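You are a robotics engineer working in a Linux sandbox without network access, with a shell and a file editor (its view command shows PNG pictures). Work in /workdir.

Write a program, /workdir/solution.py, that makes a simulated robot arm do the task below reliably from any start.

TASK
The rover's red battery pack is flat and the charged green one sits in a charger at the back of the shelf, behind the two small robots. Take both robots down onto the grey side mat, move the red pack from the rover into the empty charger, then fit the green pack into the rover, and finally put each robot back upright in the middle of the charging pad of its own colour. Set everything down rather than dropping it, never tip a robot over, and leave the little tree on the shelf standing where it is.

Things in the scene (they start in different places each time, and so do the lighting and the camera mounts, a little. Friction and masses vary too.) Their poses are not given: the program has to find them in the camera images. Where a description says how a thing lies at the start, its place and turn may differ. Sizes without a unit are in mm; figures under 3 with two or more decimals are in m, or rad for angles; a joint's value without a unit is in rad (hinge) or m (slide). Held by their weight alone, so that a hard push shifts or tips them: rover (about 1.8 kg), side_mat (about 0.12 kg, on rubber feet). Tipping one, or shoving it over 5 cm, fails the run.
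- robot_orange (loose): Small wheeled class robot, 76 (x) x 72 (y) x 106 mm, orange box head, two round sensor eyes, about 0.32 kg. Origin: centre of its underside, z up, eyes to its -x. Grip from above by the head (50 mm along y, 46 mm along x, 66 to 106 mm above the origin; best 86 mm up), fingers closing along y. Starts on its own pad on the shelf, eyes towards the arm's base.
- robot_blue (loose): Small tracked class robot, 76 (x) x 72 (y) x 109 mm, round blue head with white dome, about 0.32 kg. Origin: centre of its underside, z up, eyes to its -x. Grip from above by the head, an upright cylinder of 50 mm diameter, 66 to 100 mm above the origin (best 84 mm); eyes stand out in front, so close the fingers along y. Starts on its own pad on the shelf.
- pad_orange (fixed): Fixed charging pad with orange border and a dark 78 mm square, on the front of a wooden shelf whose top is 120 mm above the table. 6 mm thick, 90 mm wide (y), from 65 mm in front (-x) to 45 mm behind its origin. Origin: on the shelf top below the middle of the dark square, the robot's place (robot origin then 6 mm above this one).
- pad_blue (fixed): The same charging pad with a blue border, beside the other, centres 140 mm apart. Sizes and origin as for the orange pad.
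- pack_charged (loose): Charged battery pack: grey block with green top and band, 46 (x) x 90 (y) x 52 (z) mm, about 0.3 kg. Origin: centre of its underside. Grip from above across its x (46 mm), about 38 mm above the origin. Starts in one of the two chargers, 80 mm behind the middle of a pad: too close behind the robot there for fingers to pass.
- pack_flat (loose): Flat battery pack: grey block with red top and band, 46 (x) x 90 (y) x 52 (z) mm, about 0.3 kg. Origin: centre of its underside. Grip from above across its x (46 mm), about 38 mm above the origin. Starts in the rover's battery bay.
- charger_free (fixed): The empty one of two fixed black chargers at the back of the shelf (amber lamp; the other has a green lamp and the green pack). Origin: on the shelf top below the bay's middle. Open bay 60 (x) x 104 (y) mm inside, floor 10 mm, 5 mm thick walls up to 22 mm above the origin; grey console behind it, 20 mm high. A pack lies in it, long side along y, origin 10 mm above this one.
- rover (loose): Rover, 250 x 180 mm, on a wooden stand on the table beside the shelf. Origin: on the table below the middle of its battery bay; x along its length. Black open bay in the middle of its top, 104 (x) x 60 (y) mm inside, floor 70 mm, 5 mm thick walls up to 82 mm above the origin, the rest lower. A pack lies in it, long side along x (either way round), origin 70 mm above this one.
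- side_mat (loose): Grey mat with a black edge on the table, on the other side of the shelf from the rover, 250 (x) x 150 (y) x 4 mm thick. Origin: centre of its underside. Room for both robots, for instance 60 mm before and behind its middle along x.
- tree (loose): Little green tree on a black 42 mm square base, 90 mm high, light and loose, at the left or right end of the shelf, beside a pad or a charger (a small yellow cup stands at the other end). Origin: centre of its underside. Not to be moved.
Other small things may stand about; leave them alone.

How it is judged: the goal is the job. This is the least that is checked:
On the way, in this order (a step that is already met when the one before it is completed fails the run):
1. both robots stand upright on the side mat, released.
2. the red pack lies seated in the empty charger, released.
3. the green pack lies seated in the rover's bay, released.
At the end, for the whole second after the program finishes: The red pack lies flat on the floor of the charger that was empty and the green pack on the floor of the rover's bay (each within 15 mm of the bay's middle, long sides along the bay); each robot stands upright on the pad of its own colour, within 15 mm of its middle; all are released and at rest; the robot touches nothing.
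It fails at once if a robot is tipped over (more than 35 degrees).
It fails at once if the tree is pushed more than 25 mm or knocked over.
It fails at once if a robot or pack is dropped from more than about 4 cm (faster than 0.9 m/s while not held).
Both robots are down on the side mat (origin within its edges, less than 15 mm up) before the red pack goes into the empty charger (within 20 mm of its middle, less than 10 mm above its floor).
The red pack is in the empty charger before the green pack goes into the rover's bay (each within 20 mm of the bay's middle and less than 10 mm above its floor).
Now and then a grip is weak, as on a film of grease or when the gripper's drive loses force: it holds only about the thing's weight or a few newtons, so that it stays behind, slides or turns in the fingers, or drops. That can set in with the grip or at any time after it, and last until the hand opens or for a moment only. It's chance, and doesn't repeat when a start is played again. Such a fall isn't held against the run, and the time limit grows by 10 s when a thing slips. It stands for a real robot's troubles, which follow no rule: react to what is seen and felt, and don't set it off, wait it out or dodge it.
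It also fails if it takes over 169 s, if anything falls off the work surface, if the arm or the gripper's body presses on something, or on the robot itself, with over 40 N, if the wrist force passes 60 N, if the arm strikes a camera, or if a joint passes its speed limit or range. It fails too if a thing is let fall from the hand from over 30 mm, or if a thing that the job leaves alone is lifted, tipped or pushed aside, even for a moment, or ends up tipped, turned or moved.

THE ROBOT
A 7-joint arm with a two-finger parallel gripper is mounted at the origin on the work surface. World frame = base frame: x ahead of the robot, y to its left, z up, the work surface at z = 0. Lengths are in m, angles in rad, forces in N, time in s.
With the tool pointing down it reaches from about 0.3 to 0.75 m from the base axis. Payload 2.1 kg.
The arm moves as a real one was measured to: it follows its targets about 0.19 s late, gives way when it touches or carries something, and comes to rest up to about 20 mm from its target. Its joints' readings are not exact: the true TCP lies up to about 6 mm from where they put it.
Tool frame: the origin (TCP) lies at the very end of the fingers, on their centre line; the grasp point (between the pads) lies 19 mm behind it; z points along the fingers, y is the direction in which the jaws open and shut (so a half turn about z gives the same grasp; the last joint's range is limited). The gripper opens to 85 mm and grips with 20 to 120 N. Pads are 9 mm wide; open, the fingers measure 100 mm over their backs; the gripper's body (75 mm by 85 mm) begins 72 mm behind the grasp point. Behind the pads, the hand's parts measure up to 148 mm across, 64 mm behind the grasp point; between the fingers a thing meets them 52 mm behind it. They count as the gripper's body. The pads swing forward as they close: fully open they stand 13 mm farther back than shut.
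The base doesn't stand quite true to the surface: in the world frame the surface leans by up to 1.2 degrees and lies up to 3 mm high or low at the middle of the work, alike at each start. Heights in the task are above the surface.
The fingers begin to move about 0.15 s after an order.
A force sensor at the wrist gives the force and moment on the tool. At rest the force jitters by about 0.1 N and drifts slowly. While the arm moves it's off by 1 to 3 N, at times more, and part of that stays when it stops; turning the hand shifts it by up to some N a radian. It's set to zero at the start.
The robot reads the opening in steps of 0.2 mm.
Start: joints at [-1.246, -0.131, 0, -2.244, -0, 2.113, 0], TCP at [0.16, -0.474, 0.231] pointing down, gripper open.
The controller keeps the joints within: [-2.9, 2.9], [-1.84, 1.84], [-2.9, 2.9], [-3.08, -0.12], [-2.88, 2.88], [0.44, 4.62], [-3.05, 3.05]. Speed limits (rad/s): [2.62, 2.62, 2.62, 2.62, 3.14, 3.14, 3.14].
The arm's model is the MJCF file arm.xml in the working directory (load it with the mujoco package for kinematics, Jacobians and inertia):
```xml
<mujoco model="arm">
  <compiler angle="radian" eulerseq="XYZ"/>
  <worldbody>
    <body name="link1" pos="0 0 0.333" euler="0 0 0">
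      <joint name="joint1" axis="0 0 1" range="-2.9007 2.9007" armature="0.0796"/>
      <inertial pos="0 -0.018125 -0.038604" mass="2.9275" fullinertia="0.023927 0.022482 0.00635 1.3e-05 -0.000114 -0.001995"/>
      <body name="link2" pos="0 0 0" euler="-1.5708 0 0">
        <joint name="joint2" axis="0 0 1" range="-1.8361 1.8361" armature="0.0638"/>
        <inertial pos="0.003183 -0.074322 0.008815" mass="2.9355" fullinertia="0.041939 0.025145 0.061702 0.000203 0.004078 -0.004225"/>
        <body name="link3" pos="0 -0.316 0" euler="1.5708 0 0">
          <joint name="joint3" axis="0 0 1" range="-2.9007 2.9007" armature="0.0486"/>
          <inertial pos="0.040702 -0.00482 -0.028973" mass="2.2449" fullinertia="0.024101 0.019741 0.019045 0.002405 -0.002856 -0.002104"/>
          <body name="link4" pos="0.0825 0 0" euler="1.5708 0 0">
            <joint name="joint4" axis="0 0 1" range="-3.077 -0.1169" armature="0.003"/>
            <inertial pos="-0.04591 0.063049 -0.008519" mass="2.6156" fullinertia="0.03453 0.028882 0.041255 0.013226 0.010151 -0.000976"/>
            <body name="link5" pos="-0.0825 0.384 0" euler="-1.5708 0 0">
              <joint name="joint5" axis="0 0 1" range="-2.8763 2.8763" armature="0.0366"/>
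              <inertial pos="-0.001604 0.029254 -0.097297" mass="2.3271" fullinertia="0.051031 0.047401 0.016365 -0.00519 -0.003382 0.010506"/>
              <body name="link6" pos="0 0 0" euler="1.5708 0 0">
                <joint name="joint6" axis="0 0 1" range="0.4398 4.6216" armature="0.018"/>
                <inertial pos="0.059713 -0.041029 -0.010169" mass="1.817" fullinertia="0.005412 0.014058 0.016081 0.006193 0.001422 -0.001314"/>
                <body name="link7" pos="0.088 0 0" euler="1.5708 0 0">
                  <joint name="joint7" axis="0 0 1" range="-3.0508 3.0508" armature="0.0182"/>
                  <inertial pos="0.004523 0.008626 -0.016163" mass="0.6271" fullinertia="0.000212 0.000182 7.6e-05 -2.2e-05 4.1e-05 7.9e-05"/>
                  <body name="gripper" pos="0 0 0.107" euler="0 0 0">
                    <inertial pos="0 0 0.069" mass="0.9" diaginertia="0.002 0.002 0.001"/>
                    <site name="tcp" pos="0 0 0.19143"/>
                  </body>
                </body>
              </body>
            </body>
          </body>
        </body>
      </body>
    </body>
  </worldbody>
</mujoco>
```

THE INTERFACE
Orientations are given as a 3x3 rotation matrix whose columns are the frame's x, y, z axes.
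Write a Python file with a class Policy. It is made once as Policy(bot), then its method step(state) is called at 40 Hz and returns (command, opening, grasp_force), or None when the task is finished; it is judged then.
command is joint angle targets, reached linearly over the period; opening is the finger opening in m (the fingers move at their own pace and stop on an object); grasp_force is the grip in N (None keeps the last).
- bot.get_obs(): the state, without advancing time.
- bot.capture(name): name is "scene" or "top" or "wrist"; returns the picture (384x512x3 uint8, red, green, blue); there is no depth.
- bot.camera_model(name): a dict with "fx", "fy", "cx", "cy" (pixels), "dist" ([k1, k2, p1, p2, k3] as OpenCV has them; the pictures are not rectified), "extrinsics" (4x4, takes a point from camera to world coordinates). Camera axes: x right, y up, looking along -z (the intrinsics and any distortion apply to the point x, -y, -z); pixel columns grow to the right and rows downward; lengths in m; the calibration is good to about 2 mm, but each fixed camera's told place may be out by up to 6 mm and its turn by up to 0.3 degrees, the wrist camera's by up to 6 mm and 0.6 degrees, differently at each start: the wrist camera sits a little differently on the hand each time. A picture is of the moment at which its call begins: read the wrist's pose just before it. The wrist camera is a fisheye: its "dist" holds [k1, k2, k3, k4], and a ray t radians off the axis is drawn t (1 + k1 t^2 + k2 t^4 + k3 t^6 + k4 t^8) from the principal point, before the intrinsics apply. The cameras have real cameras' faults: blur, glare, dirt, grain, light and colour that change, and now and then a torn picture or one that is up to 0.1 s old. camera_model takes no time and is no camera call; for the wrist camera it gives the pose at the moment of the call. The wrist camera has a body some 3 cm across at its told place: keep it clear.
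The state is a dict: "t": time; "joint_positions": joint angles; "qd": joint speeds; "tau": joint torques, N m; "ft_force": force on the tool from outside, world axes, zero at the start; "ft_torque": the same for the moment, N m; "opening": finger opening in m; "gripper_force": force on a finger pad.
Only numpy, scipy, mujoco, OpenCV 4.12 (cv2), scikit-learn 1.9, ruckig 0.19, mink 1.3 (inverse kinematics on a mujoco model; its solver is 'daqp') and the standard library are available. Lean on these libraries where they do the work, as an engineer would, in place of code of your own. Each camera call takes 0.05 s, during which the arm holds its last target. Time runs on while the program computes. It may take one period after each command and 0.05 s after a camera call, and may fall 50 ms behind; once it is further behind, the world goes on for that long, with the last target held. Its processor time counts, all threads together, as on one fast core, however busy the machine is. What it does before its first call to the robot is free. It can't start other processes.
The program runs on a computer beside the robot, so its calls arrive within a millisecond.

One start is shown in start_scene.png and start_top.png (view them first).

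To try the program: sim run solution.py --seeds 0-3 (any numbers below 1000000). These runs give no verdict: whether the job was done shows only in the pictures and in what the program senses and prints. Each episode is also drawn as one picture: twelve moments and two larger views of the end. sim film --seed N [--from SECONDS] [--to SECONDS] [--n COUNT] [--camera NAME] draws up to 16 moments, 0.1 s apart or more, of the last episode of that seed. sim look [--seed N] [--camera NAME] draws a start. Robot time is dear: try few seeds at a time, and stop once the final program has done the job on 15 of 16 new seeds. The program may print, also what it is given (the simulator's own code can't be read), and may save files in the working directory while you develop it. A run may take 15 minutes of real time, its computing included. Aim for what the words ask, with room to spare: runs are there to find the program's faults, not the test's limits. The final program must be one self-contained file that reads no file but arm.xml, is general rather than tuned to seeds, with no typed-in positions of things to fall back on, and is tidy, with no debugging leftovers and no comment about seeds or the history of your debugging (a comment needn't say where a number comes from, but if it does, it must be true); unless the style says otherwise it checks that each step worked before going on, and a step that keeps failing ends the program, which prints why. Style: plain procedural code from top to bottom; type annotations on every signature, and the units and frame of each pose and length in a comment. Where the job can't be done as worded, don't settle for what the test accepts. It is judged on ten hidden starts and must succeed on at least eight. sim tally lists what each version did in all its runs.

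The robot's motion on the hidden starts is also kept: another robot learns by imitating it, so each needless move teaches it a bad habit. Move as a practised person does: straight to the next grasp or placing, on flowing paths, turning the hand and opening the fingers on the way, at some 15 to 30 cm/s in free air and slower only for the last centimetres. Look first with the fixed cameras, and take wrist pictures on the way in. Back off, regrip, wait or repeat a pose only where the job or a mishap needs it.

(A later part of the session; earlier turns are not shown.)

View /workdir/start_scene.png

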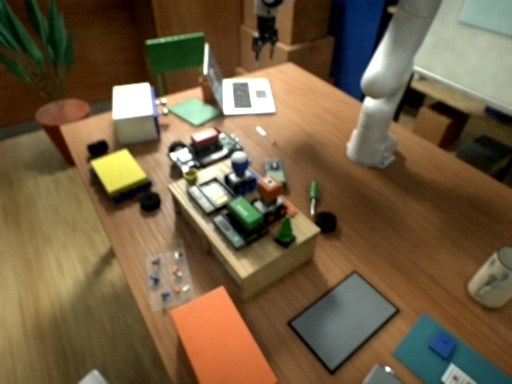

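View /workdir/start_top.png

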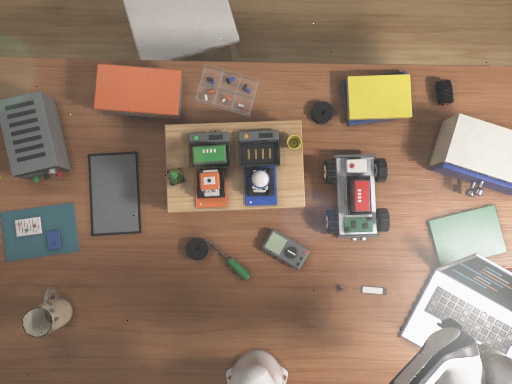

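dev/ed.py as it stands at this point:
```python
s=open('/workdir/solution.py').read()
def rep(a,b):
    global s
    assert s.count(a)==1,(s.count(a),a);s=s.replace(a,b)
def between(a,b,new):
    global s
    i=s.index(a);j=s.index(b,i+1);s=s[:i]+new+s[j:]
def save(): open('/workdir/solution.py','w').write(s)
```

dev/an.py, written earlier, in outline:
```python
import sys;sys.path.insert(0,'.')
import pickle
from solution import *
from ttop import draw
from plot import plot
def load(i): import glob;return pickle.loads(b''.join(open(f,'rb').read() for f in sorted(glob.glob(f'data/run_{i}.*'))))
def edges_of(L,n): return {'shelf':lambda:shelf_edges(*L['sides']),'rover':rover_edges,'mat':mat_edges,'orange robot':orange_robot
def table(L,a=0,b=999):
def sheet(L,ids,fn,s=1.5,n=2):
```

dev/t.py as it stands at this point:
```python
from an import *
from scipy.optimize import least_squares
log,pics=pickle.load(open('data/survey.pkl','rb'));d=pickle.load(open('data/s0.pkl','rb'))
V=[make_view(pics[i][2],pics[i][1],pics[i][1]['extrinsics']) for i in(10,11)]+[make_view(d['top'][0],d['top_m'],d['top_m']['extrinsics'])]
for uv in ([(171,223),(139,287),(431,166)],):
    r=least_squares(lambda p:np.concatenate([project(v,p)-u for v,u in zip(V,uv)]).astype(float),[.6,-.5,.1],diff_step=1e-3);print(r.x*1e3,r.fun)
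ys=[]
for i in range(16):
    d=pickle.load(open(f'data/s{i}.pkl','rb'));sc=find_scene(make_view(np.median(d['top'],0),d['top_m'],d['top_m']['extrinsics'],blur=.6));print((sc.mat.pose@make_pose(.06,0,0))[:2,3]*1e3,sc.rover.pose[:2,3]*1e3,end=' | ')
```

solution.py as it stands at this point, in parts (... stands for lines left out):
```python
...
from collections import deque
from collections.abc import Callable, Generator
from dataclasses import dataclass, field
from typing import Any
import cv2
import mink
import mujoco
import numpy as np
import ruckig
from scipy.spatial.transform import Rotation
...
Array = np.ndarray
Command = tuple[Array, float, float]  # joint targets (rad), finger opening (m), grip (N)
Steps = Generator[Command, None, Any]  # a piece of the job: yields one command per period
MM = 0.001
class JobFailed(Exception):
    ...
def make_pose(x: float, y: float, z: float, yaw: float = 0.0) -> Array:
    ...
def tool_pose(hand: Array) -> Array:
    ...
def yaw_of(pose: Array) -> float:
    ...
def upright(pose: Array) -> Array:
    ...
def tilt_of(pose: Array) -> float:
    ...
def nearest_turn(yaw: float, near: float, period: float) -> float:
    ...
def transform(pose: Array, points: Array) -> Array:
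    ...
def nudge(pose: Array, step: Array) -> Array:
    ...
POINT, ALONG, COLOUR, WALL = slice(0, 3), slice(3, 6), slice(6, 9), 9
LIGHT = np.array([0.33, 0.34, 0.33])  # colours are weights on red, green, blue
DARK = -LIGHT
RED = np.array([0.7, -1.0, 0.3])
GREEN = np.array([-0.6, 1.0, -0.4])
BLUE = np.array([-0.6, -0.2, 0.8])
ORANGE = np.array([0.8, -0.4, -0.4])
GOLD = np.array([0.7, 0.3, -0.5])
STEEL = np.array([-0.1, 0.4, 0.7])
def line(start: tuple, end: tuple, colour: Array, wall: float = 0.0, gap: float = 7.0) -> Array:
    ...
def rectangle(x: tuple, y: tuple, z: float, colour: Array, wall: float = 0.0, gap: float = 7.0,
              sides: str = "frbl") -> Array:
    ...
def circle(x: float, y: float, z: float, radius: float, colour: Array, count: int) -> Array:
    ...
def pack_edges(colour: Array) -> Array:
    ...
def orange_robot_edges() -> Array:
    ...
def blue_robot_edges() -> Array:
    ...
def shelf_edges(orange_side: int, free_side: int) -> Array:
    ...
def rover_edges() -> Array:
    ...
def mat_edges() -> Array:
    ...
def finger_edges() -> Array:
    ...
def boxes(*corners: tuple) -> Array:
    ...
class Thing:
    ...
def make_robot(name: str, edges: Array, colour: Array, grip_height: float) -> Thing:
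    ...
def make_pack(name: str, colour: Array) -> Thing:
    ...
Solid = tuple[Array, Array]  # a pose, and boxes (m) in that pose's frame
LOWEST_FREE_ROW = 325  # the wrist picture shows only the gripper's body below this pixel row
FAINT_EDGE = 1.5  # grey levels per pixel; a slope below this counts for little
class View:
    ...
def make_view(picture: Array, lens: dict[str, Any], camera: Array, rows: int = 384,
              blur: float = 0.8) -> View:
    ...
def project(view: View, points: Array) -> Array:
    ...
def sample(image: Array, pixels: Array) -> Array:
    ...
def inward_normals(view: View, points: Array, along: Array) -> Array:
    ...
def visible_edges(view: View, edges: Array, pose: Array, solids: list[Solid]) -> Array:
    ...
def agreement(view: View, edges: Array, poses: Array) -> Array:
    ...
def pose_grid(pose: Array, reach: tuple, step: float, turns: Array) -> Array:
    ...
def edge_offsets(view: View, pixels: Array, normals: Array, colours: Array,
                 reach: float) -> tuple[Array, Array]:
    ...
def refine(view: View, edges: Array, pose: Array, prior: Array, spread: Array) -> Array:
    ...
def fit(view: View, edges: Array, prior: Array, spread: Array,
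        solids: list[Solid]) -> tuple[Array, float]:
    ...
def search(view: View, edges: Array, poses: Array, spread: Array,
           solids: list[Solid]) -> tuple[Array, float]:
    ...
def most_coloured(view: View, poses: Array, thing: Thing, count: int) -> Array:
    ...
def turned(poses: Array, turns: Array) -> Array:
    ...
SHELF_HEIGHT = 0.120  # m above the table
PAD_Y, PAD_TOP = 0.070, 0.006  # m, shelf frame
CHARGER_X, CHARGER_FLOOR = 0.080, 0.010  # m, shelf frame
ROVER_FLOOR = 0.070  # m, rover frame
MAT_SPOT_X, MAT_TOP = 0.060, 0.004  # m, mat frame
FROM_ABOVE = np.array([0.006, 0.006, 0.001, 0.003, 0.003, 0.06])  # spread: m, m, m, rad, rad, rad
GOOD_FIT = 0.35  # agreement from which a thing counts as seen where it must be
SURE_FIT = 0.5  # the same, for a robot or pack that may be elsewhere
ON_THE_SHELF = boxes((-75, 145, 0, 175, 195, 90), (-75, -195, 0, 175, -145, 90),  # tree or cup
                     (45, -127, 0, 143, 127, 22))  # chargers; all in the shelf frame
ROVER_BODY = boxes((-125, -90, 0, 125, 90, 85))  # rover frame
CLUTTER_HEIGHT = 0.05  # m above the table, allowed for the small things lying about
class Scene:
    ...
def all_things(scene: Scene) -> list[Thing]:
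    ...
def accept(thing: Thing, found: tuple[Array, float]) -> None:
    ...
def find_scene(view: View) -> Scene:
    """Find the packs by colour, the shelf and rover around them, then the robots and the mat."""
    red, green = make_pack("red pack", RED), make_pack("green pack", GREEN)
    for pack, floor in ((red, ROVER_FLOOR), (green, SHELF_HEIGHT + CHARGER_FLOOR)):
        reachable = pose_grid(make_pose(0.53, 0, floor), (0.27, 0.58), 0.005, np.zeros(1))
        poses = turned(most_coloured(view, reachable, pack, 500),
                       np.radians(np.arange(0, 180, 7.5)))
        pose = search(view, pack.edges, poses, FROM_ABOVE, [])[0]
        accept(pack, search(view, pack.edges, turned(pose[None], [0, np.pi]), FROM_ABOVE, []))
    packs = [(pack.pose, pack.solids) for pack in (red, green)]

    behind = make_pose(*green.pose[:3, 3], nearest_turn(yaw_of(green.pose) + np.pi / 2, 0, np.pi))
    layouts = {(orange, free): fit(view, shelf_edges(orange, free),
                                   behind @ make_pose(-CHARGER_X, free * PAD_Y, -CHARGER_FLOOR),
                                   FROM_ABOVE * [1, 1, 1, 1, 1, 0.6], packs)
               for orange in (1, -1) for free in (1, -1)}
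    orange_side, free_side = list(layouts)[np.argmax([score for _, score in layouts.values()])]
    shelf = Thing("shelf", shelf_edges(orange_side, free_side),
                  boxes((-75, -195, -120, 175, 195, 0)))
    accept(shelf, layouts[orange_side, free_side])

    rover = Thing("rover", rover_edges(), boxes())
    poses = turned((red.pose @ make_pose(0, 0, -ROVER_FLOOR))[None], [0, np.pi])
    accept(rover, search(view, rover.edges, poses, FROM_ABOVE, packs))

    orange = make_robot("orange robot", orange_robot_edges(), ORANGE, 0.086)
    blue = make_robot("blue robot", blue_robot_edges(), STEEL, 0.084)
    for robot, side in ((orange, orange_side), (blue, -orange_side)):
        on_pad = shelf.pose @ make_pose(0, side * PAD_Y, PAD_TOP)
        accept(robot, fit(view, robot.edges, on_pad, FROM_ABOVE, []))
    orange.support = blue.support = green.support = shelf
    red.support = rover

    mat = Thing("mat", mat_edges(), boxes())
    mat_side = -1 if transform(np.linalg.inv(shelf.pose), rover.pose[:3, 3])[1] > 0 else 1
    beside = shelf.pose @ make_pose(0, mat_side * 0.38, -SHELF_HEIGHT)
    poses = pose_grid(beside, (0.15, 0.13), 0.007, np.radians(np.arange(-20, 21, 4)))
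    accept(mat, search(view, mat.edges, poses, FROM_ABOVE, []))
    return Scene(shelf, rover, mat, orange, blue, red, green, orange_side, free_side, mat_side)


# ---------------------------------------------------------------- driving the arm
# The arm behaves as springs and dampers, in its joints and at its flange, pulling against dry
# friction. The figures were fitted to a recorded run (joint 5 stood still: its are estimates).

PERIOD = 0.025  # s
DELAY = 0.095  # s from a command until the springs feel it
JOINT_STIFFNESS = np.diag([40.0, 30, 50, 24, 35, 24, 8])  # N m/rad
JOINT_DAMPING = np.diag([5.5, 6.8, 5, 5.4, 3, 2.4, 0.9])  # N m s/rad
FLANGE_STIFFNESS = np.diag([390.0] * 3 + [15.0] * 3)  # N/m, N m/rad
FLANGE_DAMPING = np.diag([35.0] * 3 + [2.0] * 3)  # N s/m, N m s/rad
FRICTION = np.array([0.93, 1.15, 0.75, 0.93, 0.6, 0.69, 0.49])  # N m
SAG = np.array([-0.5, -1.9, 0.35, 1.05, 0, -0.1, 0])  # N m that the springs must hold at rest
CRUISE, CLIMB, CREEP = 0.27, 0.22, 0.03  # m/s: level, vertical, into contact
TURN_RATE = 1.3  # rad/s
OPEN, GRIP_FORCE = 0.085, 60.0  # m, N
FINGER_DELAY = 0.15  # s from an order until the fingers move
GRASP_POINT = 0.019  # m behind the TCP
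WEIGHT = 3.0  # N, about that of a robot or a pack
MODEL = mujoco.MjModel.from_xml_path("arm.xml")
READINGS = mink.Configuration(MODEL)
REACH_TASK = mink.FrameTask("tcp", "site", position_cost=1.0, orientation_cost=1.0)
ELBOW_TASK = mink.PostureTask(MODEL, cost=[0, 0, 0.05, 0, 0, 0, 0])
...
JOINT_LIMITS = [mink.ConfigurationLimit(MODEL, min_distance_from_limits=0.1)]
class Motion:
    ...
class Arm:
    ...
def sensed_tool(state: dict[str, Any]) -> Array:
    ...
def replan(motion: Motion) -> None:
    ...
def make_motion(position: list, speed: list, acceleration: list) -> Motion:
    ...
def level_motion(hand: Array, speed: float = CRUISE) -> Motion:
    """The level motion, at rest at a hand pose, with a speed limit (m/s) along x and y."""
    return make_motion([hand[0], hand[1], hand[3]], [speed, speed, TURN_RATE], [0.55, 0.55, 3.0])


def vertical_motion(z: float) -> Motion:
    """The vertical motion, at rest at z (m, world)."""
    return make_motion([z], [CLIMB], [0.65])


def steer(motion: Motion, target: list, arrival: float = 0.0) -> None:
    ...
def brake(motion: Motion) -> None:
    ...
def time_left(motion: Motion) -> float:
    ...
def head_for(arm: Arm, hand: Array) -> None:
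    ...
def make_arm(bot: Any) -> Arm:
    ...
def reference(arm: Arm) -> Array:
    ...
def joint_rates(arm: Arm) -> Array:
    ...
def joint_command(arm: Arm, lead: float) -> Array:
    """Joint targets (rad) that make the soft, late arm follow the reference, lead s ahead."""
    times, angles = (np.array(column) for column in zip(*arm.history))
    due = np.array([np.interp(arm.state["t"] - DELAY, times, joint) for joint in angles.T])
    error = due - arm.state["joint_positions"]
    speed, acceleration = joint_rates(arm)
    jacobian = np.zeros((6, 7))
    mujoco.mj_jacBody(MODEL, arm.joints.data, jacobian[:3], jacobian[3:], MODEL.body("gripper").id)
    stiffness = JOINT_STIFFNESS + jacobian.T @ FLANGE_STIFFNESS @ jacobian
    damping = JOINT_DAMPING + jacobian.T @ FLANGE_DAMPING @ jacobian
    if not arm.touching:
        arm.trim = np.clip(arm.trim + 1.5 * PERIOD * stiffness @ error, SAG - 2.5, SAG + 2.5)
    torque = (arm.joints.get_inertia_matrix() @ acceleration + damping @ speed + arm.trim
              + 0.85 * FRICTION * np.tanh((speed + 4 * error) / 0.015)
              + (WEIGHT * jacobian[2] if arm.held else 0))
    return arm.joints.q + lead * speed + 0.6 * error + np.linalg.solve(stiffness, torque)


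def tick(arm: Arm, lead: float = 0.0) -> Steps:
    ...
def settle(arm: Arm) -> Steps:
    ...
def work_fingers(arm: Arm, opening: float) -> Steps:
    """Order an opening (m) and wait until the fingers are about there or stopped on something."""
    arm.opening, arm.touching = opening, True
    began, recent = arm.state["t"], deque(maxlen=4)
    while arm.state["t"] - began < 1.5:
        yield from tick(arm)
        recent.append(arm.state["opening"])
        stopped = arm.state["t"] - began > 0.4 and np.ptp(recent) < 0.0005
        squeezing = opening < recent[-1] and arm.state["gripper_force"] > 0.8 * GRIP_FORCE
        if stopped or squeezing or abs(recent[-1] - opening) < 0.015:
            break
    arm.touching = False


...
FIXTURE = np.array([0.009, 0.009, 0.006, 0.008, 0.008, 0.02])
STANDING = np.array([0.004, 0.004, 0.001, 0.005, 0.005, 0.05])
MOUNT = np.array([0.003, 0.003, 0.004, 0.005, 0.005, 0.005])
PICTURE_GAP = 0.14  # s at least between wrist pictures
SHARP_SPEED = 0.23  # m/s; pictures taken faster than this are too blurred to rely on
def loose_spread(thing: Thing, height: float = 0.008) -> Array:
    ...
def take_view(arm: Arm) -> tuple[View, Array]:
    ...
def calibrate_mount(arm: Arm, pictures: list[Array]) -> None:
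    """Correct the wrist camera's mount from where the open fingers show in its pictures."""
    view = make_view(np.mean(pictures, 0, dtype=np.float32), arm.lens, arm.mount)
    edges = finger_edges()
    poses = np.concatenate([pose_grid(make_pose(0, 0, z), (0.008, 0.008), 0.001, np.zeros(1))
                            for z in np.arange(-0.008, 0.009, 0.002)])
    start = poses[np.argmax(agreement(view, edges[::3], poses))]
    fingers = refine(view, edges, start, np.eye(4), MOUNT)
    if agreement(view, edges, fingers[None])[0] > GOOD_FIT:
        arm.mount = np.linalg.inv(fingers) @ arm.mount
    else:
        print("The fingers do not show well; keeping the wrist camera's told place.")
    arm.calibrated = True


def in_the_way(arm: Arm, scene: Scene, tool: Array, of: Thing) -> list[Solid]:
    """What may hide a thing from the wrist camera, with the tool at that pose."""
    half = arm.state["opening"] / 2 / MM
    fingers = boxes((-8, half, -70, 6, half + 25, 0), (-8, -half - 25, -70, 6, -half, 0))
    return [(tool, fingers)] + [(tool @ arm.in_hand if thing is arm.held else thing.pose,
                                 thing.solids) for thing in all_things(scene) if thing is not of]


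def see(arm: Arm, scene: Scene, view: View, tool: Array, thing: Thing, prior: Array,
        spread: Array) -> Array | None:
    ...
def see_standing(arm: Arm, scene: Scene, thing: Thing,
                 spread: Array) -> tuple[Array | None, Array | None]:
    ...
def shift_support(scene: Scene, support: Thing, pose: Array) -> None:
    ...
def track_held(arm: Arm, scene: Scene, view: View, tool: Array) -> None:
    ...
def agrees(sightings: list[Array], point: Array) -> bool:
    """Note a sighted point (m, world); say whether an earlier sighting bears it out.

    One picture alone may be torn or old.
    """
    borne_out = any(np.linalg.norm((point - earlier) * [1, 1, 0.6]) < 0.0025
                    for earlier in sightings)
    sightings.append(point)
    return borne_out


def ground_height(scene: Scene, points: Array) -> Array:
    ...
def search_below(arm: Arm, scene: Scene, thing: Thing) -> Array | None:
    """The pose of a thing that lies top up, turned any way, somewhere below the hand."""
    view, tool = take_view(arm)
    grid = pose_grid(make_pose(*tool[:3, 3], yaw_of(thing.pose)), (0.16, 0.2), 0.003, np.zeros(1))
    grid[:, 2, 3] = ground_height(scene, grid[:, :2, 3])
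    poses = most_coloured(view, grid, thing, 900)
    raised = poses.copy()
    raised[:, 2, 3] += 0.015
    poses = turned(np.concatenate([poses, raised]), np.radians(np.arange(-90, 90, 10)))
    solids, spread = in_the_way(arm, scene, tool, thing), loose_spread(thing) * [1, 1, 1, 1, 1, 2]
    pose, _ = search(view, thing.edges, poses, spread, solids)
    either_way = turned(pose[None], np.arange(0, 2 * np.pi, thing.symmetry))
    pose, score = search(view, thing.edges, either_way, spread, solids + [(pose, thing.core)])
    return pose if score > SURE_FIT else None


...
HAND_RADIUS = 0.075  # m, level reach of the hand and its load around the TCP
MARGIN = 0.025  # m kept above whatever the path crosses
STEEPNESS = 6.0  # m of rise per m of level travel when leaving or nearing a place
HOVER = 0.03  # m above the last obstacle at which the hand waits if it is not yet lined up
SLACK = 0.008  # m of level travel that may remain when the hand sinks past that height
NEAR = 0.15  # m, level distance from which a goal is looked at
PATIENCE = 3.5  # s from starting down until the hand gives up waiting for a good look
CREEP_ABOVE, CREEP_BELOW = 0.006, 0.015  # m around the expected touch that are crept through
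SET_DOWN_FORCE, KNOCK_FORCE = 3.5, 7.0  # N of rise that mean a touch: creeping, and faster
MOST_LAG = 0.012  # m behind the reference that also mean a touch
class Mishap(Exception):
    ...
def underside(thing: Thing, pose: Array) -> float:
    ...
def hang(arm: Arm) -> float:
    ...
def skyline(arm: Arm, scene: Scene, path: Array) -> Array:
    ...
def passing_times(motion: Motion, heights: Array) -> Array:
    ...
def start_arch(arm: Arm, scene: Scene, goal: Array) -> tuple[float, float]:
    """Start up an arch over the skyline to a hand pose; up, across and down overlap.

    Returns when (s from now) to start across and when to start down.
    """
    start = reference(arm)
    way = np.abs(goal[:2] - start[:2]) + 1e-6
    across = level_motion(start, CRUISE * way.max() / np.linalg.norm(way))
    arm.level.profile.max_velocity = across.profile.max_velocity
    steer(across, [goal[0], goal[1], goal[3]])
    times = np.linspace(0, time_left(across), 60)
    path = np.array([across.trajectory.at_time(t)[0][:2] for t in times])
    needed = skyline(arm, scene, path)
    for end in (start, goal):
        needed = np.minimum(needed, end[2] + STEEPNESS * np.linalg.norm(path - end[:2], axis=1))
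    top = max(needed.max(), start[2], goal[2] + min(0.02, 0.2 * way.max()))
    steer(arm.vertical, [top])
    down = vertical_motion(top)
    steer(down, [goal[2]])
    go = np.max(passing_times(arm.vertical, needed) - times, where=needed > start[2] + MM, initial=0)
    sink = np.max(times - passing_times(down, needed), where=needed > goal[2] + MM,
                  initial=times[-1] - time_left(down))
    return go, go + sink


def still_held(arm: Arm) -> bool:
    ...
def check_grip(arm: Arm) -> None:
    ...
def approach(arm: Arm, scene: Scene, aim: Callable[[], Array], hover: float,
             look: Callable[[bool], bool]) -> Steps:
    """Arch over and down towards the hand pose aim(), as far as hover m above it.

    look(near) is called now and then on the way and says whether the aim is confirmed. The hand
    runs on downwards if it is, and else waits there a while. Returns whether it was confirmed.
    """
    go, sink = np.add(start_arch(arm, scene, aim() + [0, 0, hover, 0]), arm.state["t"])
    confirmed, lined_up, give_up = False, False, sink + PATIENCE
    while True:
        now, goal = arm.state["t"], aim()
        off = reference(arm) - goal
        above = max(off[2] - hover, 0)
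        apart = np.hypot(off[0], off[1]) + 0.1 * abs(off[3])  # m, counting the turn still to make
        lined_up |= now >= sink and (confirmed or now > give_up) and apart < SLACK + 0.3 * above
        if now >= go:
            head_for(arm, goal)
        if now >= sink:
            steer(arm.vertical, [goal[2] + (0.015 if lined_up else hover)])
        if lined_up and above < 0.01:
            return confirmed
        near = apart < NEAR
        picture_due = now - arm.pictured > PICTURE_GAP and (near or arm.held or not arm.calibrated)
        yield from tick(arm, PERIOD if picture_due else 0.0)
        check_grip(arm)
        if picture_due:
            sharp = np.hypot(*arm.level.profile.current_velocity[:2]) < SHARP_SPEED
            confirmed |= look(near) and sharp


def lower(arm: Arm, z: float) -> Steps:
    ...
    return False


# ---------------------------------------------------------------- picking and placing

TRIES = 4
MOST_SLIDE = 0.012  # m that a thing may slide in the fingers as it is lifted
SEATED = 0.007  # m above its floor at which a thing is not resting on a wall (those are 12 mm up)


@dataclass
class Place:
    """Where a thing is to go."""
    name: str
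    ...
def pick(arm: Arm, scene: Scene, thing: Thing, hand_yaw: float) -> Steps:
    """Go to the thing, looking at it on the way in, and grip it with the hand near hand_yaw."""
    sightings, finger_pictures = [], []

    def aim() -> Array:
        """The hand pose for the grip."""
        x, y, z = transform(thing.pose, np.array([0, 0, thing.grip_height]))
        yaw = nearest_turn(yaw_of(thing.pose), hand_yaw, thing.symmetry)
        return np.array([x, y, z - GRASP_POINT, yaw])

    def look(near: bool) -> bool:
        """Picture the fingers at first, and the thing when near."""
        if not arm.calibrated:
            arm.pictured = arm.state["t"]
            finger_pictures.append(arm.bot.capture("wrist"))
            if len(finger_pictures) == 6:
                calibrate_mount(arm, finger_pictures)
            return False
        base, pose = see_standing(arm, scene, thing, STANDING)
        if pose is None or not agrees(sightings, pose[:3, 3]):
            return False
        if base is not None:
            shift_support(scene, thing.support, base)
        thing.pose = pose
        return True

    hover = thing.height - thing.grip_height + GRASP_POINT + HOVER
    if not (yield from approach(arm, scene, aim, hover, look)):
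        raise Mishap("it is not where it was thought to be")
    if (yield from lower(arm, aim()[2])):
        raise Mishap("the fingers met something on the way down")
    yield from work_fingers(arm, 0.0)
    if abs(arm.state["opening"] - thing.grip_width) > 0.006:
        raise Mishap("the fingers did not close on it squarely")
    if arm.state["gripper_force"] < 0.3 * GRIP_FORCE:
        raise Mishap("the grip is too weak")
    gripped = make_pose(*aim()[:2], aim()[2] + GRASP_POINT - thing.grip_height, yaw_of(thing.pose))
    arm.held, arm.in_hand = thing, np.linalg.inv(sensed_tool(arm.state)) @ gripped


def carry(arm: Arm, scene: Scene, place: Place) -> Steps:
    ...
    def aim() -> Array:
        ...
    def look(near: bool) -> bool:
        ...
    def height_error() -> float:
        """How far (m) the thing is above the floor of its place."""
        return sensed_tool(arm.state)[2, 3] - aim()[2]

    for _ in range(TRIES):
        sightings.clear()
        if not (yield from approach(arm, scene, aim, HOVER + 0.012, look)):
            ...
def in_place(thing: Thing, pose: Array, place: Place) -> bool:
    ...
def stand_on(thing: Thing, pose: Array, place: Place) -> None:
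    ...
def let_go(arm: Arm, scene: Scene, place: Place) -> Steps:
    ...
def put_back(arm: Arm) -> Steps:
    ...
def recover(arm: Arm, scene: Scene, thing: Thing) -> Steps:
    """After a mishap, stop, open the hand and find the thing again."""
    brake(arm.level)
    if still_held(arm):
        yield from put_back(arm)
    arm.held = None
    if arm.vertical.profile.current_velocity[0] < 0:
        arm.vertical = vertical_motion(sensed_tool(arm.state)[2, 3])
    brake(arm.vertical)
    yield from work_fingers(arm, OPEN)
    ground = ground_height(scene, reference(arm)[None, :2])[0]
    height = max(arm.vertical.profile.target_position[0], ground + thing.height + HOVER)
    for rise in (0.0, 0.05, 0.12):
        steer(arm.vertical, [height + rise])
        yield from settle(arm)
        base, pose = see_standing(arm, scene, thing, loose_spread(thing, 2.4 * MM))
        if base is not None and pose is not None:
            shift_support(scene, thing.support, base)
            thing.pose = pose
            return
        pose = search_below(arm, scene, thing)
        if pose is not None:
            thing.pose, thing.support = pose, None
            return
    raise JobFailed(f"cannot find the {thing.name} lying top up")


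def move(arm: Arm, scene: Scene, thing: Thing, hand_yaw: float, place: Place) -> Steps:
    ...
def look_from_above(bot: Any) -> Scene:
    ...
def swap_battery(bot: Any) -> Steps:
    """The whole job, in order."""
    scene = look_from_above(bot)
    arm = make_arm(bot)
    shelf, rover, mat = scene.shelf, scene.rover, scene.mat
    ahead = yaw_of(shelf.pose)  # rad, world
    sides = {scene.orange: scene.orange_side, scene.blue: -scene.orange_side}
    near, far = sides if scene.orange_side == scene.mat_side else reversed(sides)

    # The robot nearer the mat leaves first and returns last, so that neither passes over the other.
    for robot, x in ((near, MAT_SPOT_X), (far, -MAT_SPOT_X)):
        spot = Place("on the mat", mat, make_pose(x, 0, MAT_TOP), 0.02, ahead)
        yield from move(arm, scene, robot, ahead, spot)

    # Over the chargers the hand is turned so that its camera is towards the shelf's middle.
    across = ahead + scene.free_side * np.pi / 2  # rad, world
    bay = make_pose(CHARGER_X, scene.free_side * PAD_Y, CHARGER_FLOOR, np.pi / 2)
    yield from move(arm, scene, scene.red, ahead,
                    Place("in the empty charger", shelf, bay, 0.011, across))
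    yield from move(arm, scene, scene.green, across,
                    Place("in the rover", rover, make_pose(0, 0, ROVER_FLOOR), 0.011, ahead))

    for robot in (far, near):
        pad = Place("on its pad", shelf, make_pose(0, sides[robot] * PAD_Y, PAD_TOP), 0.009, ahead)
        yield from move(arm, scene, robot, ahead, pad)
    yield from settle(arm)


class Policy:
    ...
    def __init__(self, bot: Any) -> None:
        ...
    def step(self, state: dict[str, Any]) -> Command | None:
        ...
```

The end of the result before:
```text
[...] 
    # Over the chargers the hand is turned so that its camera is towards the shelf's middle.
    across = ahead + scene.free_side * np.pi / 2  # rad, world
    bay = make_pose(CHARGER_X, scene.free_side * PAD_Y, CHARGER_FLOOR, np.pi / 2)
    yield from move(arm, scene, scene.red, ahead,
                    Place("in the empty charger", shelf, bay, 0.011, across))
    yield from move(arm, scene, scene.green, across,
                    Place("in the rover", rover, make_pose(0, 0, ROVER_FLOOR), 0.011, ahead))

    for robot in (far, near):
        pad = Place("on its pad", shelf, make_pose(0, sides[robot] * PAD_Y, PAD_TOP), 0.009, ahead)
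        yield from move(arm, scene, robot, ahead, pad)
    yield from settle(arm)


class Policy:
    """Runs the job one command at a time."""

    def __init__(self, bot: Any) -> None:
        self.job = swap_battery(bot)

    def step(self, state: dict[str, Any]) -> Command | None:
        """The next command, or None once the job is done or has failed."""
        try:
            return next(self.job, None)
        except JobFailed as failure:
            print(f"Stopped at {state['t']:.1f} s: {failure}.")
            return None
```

```bash
cd /workdir; cat > dev/e9.py <<'E'
from ed import *
rep('''    go = np.max(passing_times(arm.vertical, needed) - times, where=needed > start[2] + MM, initial=0)''','''    go = np.max(passing_times(arm.vertical, needed) - times, where=needed > start[2] + MM,
                initial=0)''')
rep("# friction. The figures were fitted to a recorded run (joint 5 stood still: its are estimates).","# friction. The figures are fitted to its measured motion; those of joint 5 are estimates.")
rep('''    red, green = make_pack("red pack", RED), make_pack("green pack", GREEN)
''','''    red, green = make_pack("red pack", RED), make_pack("green pack", GREEN)
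    # The packs are sought all over the table in front of the arm (m, world).
''')
rep('''    beside = shelf.pose @''','''    # The mat is sought beside the shelf, away from the rover (m, shelf frame; reach in m, world).
    beside = shelf.pose @''')
rep('''    """Find the packs by colour, the shelf and rover around them, then the robots and the mat."""''','''    """Find the packs by colour, the shelf and rover around them, then the robots and the mat."""''')
rep('''    behind = make_pose(''','''    # The green pack lies in one of two chargers, and either pad may be the orange one.
    behind = make_pose(''')
rep('''    torque = (arm.joints.get_inertia''','''    # Friction is offset in the direction in which each joint ought to move, a little short of fully.
    torque = (arm.joints.get_inertia'''.replace(', a little short of fully',', nearly in full'))
rep('''    edges = finger_edges()
''','''    edges = finger_edges()
    # The fingers are sought within 8 mm of their place in the tool frame.
''')
rep('''    grid = pose_grid(make_pose(*tool[:3, 3]''','''    # Places within 0.16 m (x) and 0.2 m (y, world) of the TCP, on the ground there or 15 mm up.
    grid = pose_grid(make_pose(*tool[:3, 3]''')
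rep('''    fingers = boxes((-8, half, -70, 6, half + 25, 0), (-8, -half - 25, -70, 6, -half, 0))''','''    fingers = boxes((-8, half, -70, 6, half + 25, 0), (-8, -half - 25, -70, 6, -half, 0))'''.replace('fingers =','fingers ='))
rep('''    half = arm.state["opening"] / 2 / MM
''','''    half = arm.state["opening"] / 2 / MM  # mm, tool frame
''')
rep('''    """Note a sighted point (m, world); say whether an earlier sighting bears it out.''','''    """Note a sighted point (m, world); say whether an earlier one lies within about 2.5 mm.''')
rep('''    for rise in (0.0, 0.05, 0.12):''','''    for rise in (0.0, 0.05, 0.12):  # m; each look takes in more of the table''')
rep('''        above = max(off[2] - hover, 0)
''','''        above = max(off[2] - hover, 0)  # m
''')
rep('''    hover = thing.height - thing.grip_height + GRASP_POINT + HOVER
''','''    hover = thing.height - thing.grip_height + GRASP_POINT + HOVER  # m above the grip
''')
rep('HOVER + 0.012, look)','HOVER + BAY_WALL, look)')
rep('''SEATED = 0.007  # m above its floor at which a thing is not resting on a wall (those are 12 mm up)''','''BAY_WALL = 0.012  # m above a bay's floor
SEATED = 0.007  # m above the expected floor up to which a touch is the floor and not a wall''')
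rep('''    bay = make_pose(CHARGER_X, scene.free_side * PAD_Y, CHARGER_FLOOR, np.pi / 2)
''','''    bay = make_pose(CHARGER_X, scene.free_side * PAD_Y, CHARGER_FLOOR, np.pi / 2)  # shelf frame
''')
rep('''    ground = ground_height(scene, reference(arm)[None, :2])[0]
''','''    ground = ground_height(scene, reference(arm)[None, :2])[0]  # m, world
''')
rep('''    """Order an opening (m) and wait until the fingers are about there or stopped on something."""''','''    """Order an opening (m) and wait until the fingers are within 15 mm or stopped on something."""''')
rep('''    """The level motion, at rest at a hand pose, with a speed limit (m/s) along x and y."""
    return make_motion([hand[0], hand[1], hand[3]], [speed, speed, TURN_RATE], [0.55, 0.55, 3.0])''','''    """The level motion, at rest at a hand pose, with a speed limit (m/s) along x and y."""
    acceleration = [0.55, 0.55, 3.0]  # m/s^2, m/s^2, rad/s^2
    return make_motion([hand[0], hand[1], hand[3]], [speed, speed, TURN_RATE], acceleration)''')
rep('''    return make_motion([z], [CLIMB], [0.65])''','''    return make_motion([z], [CLIMB], [0.65])  # m, m/s, m/s^2''')
save()
E
python dev/e9.py; awk 'length>100{print FILENAME": "FNR}' solution.py; cat > dev/t.py <<'E'
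from an import *
import ast
for n in ast.walk(ast.parse(open('solution.py').read())):
    if isinstance(n,ast.FunctionDef): assert n.returns is not None and all(a.annotation or a.arg=='self' for a in n.args.args+([n.args.vararg] if n.args.vararg else [])),n.name
rng=np.random.default_rng(0);bad=0;N=0;worst=0
for mk,d in((lambda:level_motion(np.array([.5,0,0,0])),3),(lambda:vertical_motion(.2),1)):
  for k in range(3000):
    m=mk();g=np.array(m.profile.target_position)
    for j in range(25):
        g=g+rng.normal(size=d)*rng.choice([.2,.01,.001,1e-4,1e-9,0])
        try: brake(m) if rng.random()<.1 else steer(m,list(g),-CREEP if d==1 and rng.random()<.2 else 0.)
        except Exception as e: bad+=1;break
        N+=1;m.time+=rng.choice([.025,.075,.175,.35,1,3]);p=m.profile;p.current_position,p.current_velocity,p.current_acceleration=m.trajectory.at_time(m.time)
print(bad,N)
E
python dev/t.py && rm -f data/run_* && time sim run solution.py --seeds 200-207
```

```text
0 150000
seed 200: ran (53.01 s, 0.48 s of it while the program computed)
  peaks (forces smoothed over 0.04 s; joint_speed as a share of its limit): {'wrist_N': 7.11, 'joint_speed': 0.57}
  printed:
    8.6 s: the blue robot is on the mat.
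    16.0 s: the orange robot is on the mat.
    21.1 s: trouble with the red pack: it slides in the fingers.
    The red pack has slid out of the fingers.
    27.5 s: the red pack is in the empty charger.
    33.6 s: the green pack is in the rover.
    42.6 s: the orange robot is on its pad.
    50.7 s: the blue robot is on its pad.
seed 201: ran (53.88 s, 0.48 s of it while the program computed)
  peaks (forces smoothed over 0.04 s; joint_speed as a share of its limit): {'wrist_N': 8.42, 'joint_speed': 0.61}
  printed:
    8.5 s: the orange robot is on the mat.
    12.7 s: trouble with the blue robot: it slipped out of the fingers.
    19.9 s: the blue robot is on the mat.
    28.5 s: the red pack is in the empty charger.
    34.6 s: the green pack is in the rover.
    43.5 s: the blue robot is on its pad.
    51.6 s: the orange robot is on its pad.
seed 202: ran (53.51 s, 0.56 s of it while the program computed)
  peaks (forces smoothed over 0.04 s; joint_speed as a share of its limit): {'wrist_N': 7.92, 'joint_speed': 0.35}
  printed:
    8.0 s: the blue robot is on the mat.
    16.0 s: the orange robot is on the mat.
    25.0 s: the red pack is in the empty charger.
    31.2 s: the green pack is in the rover.
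    36.4 s: trouble with the orange robot: it slipped out of the fingers.
    43.2 s: the orange robot is on its pad.
    51.2 s: the blue robot is on its pad.
seed 203: ran (58.92 s, 0.72 s of it while the program computed)
  peaks (forces smoothed over 0.04 s; joint_speed as a share of its limit): {'wrist_N': 9.38, 'joint_speed': 0.29}
  printed:
    8.8 s: the orange robot is on the mat.
    16.6 s: the blue robot is on the mat.
    21.9 s: trouble with the red pack: it slipped out of the fingers.
    28.2 s: the red pack is in the empty charger.
    34.3 s: the green pack is in the rover.
    44.3 s: trouble with the blue robot: it is not seen standing well in its place.
    48.8 s: the blue robot is on its pad.
    56.6 s: the orange robot is on its pad.
seed 204: ran (50.04 s, 0.59 s of it while the program computed)
  peaks (forces smoothed over 0.04 s; joint_speed as a share of its limit): {'wrist_N': 7.22, 'joint_speed': 0.62}
  printed:
    8.3 s: the orange robot is on the mat.
    15.8 s: the blue robot is on the mat.
    24.5 s: the red pack is in the empty charger.
    30.8 s: the green pack is in the rover.
    39.8 s: the blue robot is on its pad.
    47.8 s: the orange robot is on its pad.
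seed 205: ran (51.08 s, 0.56 s of it while the program computed)
  peaks (forces smoothed over 0.04 s; joint_speed as a share of its limit): {'wrist_N': 8.36, 'joint_speed': 0.35}
  printed:
    9.0 s: the blue robot is on the mat.
    16.6 s: the orange robot is on the mat.
    25.5 s: the red pack is in the empty charger.
    31.6 s: the green pack is in the rover.
    40.7 s: the orange robot is on its pad.
    48.8 s: the blue robot is on its pad.
seed 206: ran (57.46 s, 0.53 s of it while the program computed)
  peaks (forces smoothed over 0.04 s; joint_speed as a share of its limit): {'wrist_N': 9.71, 'joint_speed': 0.32}
  printed:
    9.0 s: the orange robot is on the mat.
    17.3 s: the blue robot is on the mat.
    26.1 s: the red pack is in the empty charger.
    32.5 s: the green pack is in the rover.
    37.6 s: trouble with the blue robot: it slides in the fingers.
    47.0 s: the blue robot is on its pad.
    55.2 s: the orange robot is on its pad.
seed 207: ran (50.82 s, 0.52 s of it while the program computed)
  peaks (forces smoothed over 0.04 s; joint_speed as a share of its limit): {'wrist_N': 9.18, 'joint_speed': 0.34}
  printed:
    8.7 s: the blue robot is on the mat.
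    16.4 s: the orange robot is on the mat.
    25.2 s: the red pack is in the empty charger.
    31.5 s: the green pack is in the rover.
    40.5 s: the orange robot is on its pad.
    48.5 s: the blue robot is on its pad.
seed 200 drawn, picture: /workdir/pics/film_86_200.png
seed 201 drawn, picture: /workdir/pics/film_86_201.png
seed 202 drawn, picture: /workdir/pics/film_86_202.png
seed 203 drawn, picture: /workdir/pics/film_86_203.png
seed 204 drawn, picture: /workdir/pics/film_86_204.png
seed 205 drawn, picture: /workdir/pics/film_86_205.png
seed 206 drawn, picture: /workdir/pics/film_86_206.png
seed 207 drawn, picture: /workdir/pics/film_86_207.png
8 run

real	6m29.225s
user	0m0.041s
sys	0m0.017s
```

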